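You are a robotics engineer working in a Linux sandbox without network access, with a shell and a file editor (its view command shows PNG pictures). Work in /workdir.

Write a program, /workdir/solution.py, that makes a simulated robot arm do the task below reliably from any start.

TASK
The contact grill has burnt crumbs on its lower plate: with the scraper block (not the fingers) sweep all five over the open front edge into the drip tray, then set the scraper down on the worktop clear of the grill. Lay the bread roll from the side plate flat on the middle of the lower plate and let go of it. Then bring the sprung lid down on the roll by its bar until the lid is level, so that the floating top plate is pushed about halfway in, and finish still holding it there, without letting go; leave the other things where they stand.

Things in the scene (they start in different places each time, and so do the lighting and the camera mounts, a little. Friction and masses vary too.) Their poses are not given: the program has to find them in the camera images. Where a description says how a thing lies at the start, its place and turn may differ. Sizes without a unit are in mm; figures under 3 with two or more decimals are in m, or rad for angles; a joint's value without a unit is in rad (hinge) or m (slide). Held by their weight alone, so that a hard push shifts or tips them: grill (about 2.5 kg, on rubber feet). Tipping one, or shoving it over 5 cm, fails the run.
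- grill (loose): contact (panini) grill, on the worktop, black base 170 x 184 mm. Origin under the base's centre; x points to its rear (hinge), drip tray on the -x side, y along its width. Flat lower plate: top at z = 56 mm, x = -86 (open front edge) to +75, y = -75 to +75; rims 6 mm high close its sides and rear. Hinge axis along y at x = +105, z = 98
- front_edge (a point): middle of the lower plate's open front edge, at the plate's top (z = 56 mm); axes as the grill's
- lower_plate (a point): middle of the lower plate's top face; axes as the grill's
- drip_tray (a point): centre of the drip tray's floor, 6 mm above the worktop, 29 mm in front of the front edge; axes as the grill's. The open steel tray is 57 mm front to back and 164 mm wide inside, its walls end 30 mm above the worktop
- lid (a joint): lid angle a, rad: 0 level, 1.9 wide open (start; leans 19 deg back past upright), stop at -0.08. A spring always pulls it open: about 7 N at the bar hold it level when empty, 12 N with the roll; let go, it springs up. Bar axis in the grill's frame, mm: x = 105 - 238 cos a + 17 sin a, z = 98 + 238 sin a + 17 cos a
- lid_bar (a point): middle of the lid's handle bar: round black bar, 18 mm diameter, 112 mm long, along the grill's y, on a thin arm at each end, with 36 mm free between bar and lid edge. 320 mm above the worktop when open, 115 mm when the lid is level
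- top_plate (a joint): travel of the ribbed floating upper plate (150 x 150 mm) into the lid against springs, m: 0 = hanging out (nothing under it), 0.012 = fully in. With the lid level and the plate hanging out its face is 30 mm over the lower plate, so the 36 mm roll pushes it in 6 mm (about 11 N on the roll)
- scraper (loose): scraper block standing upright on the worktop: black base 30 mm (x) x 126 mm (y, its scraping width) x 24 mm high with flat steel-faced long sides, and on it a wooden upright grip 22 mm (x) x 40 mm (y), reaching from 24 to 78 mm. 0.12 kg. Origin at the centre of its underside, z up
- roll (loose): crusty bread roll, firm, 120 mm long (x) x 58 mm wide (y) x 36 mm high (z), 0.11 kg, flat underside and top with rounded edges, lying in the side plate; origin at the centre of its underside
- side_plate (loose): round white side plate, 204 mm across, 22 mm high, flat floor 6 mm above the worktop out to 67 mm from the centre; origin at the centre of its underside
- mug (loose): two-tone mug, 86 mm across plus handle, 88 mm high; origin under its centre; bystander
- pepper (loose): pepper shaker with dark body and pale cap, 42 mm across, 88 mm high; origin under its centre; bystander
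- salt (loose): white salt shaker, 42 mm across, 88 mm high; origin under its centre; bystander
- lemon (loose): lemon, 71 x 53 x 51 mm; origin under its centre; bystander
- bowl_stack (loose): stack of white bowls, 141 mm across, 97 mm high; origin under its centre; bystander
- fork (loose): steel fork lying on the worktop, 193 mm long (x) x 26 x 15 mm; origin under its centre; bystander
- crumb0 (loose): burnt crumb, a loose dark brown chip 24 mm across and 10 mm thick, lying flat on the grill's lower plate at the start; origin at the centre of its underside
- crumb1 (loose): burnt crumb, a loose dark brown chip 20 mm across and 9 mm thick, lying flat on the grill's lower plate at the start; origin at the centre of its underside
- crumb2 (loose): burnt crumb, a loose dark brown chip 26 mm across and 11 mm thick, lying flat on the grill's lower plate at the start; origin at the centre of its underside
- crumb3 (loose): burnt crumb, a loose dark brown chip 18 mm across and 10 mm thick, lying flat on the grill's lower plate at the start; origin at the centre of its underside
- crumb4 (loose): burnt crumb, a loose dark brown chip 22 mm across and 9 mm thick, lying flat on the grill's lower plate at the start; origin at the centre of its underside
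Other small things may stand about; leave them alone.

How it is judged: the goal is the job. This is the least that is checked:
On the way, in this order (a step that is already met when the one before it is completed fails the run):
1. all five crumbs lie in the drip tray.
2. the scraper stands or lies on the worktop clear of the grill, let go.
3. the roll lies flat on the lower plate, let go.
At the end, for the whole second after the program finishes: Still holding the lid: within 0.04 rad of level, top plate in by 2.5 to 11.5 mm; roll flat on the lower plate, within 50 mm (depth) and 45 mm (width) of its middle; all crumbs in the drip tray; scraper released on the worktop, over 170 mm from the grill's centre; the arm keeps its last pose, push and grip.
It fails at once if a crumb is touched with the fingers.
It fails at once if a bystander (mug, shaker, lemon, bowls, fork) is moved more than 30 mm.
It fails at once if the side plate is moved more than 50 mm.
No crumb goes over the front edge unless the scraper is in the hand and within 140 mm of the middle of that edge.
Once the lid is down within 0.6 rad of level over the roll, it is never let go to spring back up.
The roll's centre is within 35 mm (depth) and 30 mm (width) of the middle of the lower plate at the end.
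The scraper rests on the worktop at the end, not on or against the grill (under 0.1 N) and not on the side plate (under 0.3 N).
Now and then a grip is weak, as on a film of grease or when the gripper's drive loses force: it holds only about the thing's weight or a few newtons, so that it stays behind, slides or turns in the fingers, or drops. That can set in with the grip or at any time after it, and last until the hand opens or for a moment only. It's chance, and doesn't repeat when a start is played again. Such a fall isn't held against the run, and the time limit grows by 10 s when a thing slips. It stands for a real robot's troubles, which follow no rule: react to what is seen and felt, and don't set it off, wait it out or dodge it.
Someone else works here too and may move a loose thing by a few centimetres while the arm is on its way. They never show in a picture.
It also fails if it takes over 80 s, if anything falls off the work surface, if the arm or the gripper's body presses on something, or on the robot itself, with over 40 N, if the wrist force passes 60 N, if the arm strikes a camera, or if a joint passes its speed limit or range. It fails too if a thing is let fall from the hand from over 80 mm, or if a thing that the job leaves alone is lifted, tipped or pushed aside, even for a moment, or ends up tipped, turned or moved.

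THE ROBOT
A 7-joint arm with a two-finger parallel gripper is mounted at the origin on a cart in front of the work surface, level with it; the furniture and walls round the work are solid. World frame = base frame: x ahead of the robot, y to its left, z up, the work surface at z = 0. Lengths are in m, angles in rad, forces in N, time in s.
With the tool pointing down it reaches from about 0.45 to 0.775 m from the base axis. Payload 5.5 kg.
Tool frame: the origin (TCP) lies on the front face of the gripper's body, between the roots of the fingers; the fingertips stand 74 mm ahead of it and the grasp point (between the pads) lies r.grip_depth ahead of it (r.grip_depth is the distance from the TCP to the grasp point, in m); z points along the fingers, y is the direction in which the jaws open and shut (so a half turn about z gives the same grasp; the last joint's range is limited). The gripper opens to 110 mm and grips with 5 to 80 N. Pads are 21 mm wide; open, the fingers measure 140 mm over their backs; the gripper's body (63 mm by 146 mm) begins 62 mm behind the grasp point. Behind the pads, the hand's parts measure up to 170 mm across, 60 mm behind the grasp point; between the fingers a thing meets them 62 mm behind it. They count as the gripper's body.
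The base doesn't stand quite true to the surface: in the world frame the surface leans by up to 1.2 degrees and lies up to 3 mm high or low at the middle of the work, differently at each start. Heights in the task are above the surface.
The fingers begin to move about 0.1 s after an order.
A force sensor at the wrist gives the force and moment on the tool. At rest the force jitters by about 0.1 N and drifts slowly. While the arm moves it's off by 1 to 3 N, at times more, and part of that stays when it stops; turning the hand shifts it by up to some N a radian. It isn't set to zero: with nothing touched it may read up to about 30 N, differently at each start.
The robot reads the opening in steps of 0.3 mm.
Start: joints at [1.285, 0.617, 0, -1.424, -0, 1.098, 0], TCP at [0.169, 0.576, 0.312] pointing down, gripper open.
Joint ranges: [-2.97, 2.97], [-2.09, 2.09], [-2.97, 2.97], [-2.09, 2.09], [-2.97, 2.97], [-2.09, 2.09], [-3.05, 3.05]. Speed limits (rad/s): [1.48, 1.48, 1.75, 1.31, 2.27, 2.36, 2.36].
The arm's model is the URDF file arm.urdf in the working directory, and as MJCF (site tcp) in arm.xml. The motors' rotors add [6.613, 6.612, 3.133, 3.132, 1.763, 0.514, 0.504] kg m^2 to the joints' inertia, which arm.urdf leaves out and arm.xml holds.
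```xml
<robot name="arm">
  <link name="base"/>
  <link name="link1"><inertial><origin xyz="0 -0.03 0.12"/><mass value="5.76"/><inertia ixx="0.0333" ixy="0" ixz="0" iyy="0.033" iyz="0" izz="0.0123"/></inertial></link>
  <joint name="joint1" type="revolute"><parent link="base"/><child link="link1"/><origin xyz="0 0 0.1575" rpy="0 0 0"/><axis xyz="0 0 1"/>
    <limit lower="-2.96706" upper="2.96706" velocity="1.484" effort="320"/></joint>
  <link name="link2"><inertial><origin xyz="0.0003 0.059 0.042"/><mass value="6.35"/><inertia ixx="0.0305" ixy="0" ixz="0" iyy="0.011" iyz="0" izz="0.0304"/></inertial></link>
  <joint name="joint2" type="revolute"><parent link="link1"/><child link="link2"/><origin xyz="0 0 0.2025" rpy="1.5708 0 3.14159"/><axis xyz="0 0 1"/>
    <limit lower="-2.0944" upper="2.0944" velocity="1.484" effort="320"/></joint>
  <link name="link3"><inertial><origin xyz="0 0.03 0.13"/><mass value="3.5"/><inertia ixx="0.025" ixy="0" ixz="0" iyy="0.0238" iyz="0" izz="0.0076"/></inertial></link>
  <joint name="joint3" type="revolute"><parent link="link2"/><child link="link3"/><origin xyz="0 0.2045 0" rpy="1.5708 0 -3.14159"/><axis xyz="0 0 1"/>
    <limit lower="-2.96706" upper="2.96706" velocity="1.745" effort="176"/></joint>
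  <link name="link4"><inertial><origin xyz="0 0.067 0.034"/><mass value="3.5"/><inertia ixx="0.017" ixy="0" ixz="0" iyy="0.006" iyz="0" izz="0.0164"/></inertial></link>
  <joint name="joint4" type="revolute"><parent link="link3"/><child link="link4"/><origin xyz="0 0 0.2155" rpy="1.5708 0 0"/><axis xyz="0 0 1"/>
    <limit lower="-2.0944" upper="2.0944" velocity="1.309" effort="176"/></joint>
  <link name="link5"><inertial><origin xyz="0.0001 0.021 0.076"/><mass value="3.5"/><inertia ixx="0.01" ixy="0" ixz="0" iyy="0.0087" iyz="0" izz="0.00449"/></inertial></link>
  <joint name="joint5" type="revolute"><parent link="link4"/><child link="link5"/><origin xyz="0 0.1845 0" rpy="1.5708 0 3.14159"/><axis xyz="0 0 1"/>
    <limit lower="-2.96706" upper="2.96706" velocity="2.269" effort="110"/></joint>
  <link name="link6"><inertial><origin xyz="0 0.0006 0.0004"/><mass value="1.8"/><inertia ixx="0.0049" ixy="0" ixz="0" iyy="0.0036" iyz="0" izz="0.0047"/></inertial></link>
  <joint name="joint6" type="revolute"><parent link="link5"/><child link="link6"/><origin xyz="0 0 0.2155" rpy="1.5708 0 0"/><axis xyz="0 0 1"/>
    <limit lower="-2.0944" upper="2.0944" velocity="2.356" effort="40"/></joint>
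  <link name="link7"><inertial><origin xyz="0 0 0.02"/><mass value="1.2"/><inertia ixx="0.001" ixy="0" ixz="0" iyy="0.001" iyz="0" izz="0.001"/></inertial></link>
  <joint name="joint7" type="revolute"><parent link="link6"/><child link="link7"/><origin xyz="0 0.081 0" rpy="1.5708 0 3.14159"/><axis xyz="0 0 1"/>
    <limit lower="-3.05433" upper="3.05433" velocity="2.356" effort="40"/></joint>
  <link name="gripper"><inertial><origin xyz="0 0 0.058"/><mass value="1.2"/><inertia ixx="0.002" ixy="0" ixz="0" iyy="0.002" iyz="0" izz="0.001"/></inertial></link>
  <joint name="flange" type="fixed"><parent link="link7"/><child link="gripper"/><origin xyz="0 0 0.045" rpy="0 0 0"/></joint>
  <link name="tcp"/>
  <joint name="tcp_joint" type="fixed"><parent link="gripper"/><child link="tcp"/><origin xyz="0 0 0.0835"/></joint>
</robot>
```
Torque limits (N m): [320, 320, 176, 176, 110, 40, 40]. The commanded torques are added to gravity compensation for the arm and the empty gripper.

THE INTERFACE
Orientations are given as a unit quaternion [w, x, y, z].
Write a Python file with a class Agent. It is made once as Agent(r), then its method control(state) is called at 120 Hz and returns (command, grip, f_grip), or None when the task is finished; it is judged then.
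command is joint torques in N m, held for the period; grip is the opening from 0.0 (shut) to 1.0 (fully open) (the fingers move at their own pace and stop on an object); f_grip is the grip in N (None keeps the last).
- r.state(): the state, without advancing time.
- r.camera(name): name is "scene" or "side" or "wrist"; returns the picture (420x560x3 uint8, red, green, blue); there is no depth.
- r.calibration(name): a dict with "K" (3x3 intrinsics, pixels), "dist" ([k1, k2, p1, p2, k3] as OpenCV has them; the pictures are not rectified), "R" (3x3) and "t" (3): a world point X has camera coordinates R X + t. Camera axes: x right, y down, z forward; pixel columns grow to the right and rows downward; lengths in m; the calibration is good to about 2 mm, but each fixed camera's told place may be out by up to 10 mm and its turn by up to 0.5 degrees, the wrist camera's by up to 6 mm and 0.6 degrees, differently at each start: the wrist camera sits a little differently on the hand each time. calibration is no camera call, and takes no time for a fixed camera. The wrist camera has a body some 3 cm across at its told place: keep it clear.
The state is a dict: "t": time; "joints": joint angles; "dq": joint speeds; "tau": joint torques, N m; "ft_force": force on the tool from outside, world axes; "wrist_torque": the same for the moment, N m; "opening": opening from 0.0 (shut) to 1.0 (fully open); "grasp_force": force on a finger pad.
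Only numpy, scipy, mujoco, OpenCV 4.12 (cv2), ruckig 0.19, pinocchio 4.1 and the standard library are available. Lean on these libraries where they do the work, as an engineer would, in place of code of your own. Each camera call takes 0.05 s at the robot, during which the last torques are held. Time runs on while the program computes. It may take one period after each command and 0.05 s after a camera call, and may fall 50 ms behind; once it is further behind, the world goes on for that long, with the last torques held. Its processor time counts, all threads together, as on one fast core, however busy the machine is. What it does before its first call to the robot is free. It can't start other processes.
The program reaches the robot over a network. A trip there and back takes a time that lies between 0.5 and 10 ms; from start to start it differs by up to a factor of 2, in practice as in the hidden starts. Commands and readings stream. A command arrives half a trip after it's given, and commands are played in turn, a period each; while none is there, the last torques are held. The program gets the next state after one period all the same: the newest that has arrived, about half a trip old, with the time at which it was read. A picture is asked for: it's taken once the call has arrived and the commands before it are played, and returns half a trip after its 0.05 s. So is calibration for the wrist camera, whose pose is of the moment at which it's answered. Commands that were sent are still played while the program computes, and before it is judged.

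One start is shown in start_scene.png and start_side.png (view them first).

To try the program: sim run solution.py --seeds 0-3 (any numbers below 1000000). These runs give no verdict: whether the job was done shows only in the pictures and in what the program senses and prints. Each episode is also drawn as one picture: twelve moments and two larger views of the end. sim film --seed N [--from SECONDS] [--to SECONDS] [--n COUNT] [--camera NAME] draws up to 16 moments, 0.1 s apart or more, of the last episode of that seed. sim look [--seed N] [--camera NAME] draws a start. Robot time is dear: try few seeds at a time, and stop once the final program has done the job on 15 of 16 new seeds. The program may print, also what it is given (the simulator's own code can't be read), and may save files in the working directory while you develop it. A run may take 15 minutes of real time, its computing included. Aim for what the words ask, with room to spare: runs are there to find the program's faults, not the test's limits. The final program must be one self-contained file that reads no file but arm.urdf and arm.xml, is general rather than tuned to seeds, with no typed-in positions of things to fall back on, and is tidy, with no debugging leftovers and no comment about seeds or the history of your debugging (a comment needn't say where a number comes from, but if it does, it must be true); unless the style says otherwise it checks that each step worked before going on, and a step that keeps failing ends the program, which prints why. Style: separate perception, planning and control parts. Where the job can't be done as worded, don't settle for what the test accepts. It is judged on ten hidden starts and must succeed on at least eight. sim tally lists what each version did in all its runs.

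View /workdir/start_scene.png

View /workdir/start_side.png

```bash
cd /workdir; ls -la; cat arm.xml; sim --help; sim run --help; sim look --help; sim film --help; nproc; python -V
```

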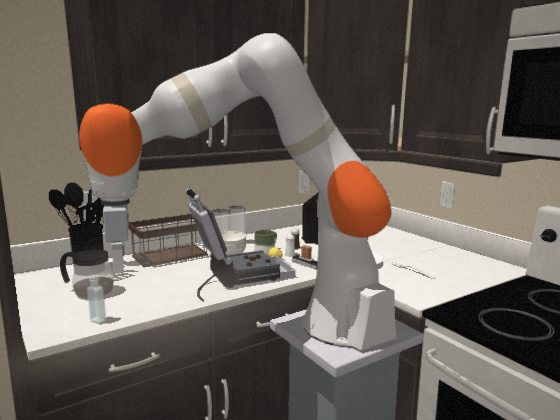

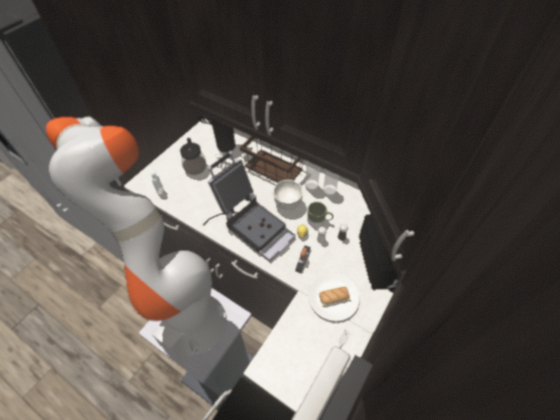

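```text
total 716
drwxr-xr-x  3 agent agent   4096 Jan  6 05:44 .
drwxr-xr-x 23 root  root    4096 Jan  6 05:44 ..
-rw-r--r--  1 agent agent   3287 Jan  1  1970 arm.urdf
-rw-r--r--  1 agent agent   2241 Jan  1  1970 arm.xml
drwxr-xr-x  2 agent agent   4096 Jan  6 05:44 pics
-rw-r--r--  1 agent agent 379945 Jan  1  1970 start_scene.png
-rw-r--r--  1 agent agent 328734 Jan  1  1970 start_side.png
<mujoco model="arm">
  <compiler angle="radian" eulerseq="XYZ"/>
  <worldbody>
    <body name="link1" pos="0 0 0.1575" euler="0 0 0">
      <joint name="joint1" axis="0 0 1" range="-2.96706 2.96706" armature="6.61"/>
      <inertial pos="0 -0.03 0.12" mass="5.76" fullinertia="0.0333 0.033 0.0123 0 0 0"/>
      <body name="link2" pos="0 0 0.2025" euler="1.5708 0 3.14159">
        <joint name="joint2" axis="0 0 1" range="-2.0944 2.0944" armature="6.61"/>
        <inertial pos="0.0003 0.059 0.042" mass="6.35" fullinertia="0.0305 0.011 0.0304 0 0 0"/>
        <body name="link3" pos="0 0.2045 0" euler="1.5708 0 -3.14159">
          <joint name="joint3" axis="0 0 1" range="-2.96706 2.96706" armature="3.13"/>
          <inertial pos="0 0.03 0.13" mass="3.5" fullinertia="0.025 0.0238 0.0076 0 0 0"/>
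          <body name="link4" pos="0 0 0.2155" euler="1.5708 0 0">
            <joint name="joint4" axis="0 0 1" range="-2.0944 2.0944" armature="3.13"/>
            <inertial pos="0 0.067 0.034" mass="3.5" fullinertia="0.017 0.006 0.0164 0 0 0"/>
            <body name="link5" pos="0 0.1845 0" euler="1.5708 0 3.14159">
              <joint name="joint5" axis="0 0 1" range="-2.96706 2.96706" armature="1.76"/>
              <inertial pos="0.0001 0.021 0.076" mass="3.5" fullinertia="0.01 0.0087 0.00449 0 0 0"/>
              <body name="link6" pos="0 0 0.2155" euler="1.5708 0 0">
                <joint name="joint6" axis="0 0 1" range="-2.0944 2.0944" armature="0.514"/>
                <inertial pos="0 0.0006 0.0004" mass="1.8" fullinertia="0.0049 0.0036 0.0047 0 0 0"/>
                <body name="link7" pos="0 0.081 0" euler="1.5708 0 3.14159">
                  <joint name="joint7" axis="0 0 1" range="-3.05433 3.05433" armature="0.504"/>
                  <inertial pos="0 0 0.02" mass="1.2" fullinertia="0.001 0.001 0.001 0 0 0"/>
                  <body name="gripper" pos="0 0 0.045" euler="0 0 0">
                    <inertial pos="0 0 0.058" mass="1.2" diaginertia="0.002 0.002 0.001"/>
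                    <site name="tcp" pos="0 0 0.0835"/>
                  </body>
                </body>
              </body>
            </body>
          </body>
        </body>
      </body>
    </body>
  </worldbody>
</mujoco>usage: sim [-h] {run,look,film,tally} ...

positional arguments:
  {run,look,film,tally}

options:
  -h, --help            show this help message and exit
usage: sim run [-h] [--seeds SEEDS] [--film] program

positional arguments:
  program

options:
  -h, --help     show this help message and exit
  --seeds SEEDS
  --film
usage: sim look [-h] [--seed SEED] [--camera CAMERA]

options:
  -h, --help       show this help message and exit
  --seed SEED
  --camera CAMERA
usage: sim film [-h] [--seed SEED] [--from START] [--to STOP] [--n N]
                [--camera CAMERA]

options:
  -h, --help       show this help message and exit
  --seed SEED
  --from START
  --to STOP
  --n N
  --camera CAMERA
4
Python 3.13.15
```

```bash
cd /workdir; for s in 0 1 2 3 4 5; do sim look --seed $s --camera side; done; sim look --seed 1; sim look --seed 1 --camera wrist; ls pics; sim tally
```

```text
picture: /workdir/pics/look_1.png
picture: /workdir/pics/look_2.png
picture: /workdir/pics/look_3.png
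picture: /workdir/pics/look_4.png
picture: /workdir/pics/look_5.png
picture: /workdir/pics/look_6.png
picture: /workdir/pics/look_7.png
picture: /workdir/pics/look_8.png
look_1.png
look_2.png
look_3.png
look_4.png
look_5.png
look_6.png
look_7.png
look_8.png
no runs yet
```

```bash
cd /workdir; mkdir -p dev; python -c "
import cv2,numpy as np
ims=[cv2.imread(f'pics/look_{i}.png') for i in range(1,9)]
print([i.shape for i in ims])
c=[cv2.resize(i[90:380,110:430],None,fx=2,fy=2,interpolation=cv2.INTER_CUBIC) for i in ims[:6]]
cv2.imwrite('dev/m.png',np.vstack([np.hstack(c[:3]),np.hstack(c[3:])]))
cv2.imwrite('dev/m2.png',np.hstack(ims[6:]))
"
```

View /workdir/dev/m.png

View /workdir/dev/m2.png

```text
[(420, 560, 3), (420, 560, 3), (420, 560, 3), (420, 560, 3), (420, 560, 3), (420, 560, 3), (420, 560, 3), (420, 560, 3)]
```

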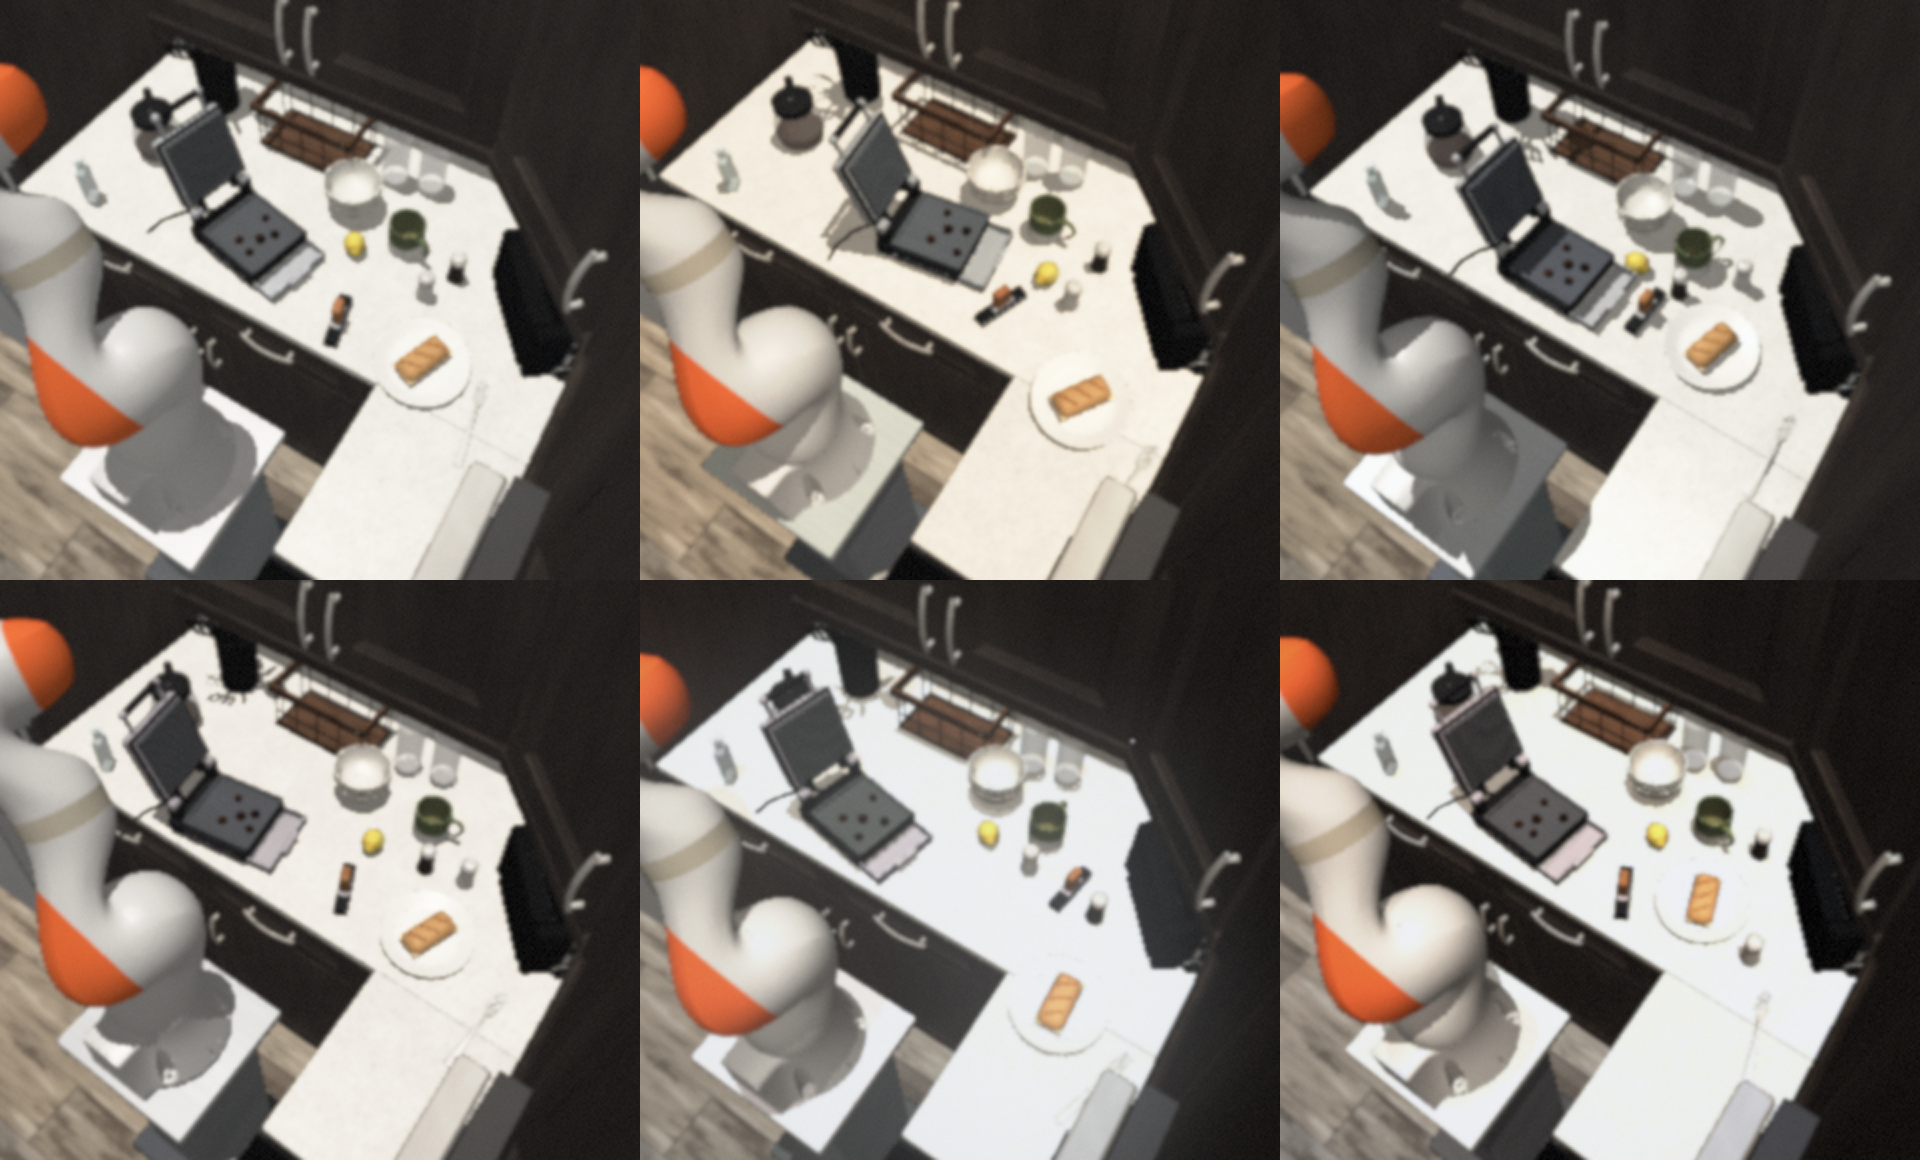

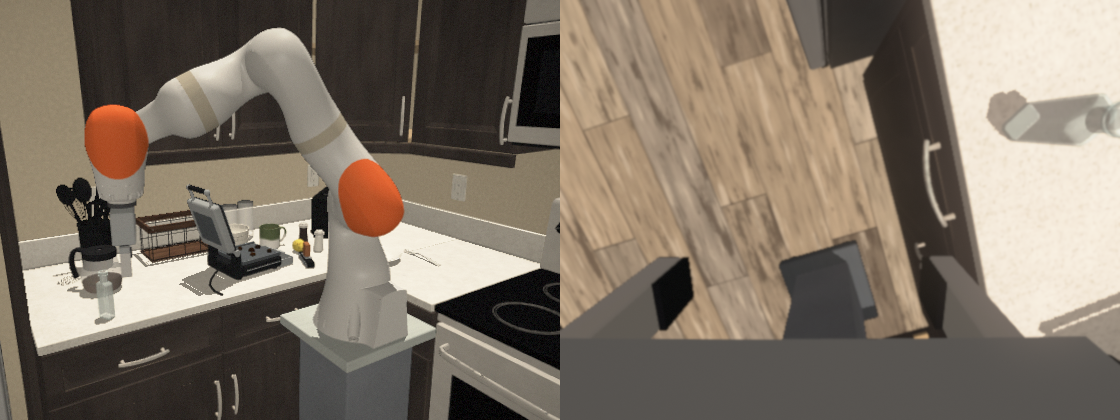

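```bash
cd /workdir; cat > dev/probe0.py <<'E'
import numpy as np, pickle, time
np.set_printoptions(precision=4,suppress=True)
class Agent:
    def __init__(s,r):
        s.r=r; print(r.grip_depth, [a for a in dir(r) if not a.startswith('_')])
        d={}
        for n in('scene','side','wrist'):
            d[n]=(r.camera(n),r.calibration(n)); c=d[n][1]; print(n,c, 'pos',-np.array(c['R']).T@np.array(c['t']))
        d['st']=r.state(); print(d['st'])
        pickle.dump(d,open('/workdir/dev/p0.pkl','wb'))
    def control(s,st): return None
E
sim run dev/probe0.py --seeds 0
```

```text
seed 0: ran (1.46 s)
  peaks (forces smoothed over 0.04 s; joint_speed as a share of its limit): {'wrist_N': 0.45, 'joint_speed': 0.01}
  printed:
    0.0615 ['IKError', 'calibration', 'camera', 'grip_depth', 'state']
    scene {'K': array([[472.8381,   0.    , 278.7401],
           [  0.    , 472.8381, 215.2727],
           [  0.    ,   0.    ,   1.    ]]), 'dist': array([0.0473, 0.    , 0.    , 0.    , 0.    ]), 'R': array([[-0.5602, -0.8275, -0.0373],
           [-0.2017,  0.18  , -0.9628],
           [ 0.8035, -0.5318, -0.2677]]), 't': array([0.1771, 0.288 , 1.3471])} pos [-0.9251  0.8111  0.6445]
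    side {'K': array([[361.2684,   0.    , 277.3507],
           [  0.    , 361.2684, 212.5513],
           [  0.    ,   0.    ,   1.    ]]), 'dist': array([-0.0135,  0.    ,  0.    ,  0.    ,  0.    ]), 'R': array([[ 0.5207, -0.8533, -0.0278],
           [-0.6974, -0.4063, -0.5904],
           [ 0.4925,  0.3268, -0.8066]]), 't': array([-0.3055,  0.4004,  1.4009])} pos [-0.2516 -0.5558  1.3579]
    wrist {'K': array([[312.9046,   0.    , 276.0522],
           [  0.    , 312.9046, 211.4435],
           [  0.    ,   0.    ,   1.    ]]), 'dist': array([-0.0188,  0.    ,  0.    ,  0.    ,  0.    ]), 'R': array([[ 0.9594, -0.282 ,  0.0013],
           [-0.2722, -0.925 ,  0.265 ],
           [-0.0735, -0.2546, -0.9642]]), 't': array([-0.011 ,  0.5449,  0.5384])} pos [0.1985 0.638  0.3747]
    {'t': 0.1583, 'joints': array([ 1.285 ,  0.6179,  0.    , -1.4248,  0.    ,  1.0983, -0.    ]), 'dq': array([-0.0003, -0.0001, -0.0006,  0.0006,  0.0013,  0.0006,  0.0012]), 'tau': array([ -0.2269, -60.5825,  -0.619 ,  24.5469,  -0.6375,   0.0257,
            -0.0017]), 'ft_force': array([  3.4802,   6.9064, -11.54  ]), 'wrist_torque': array([ 0.2859, -0.0226,  0.0691]), 'grasp_force': 0.0, 'opening': 0.9999547511312217}
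1 run
```

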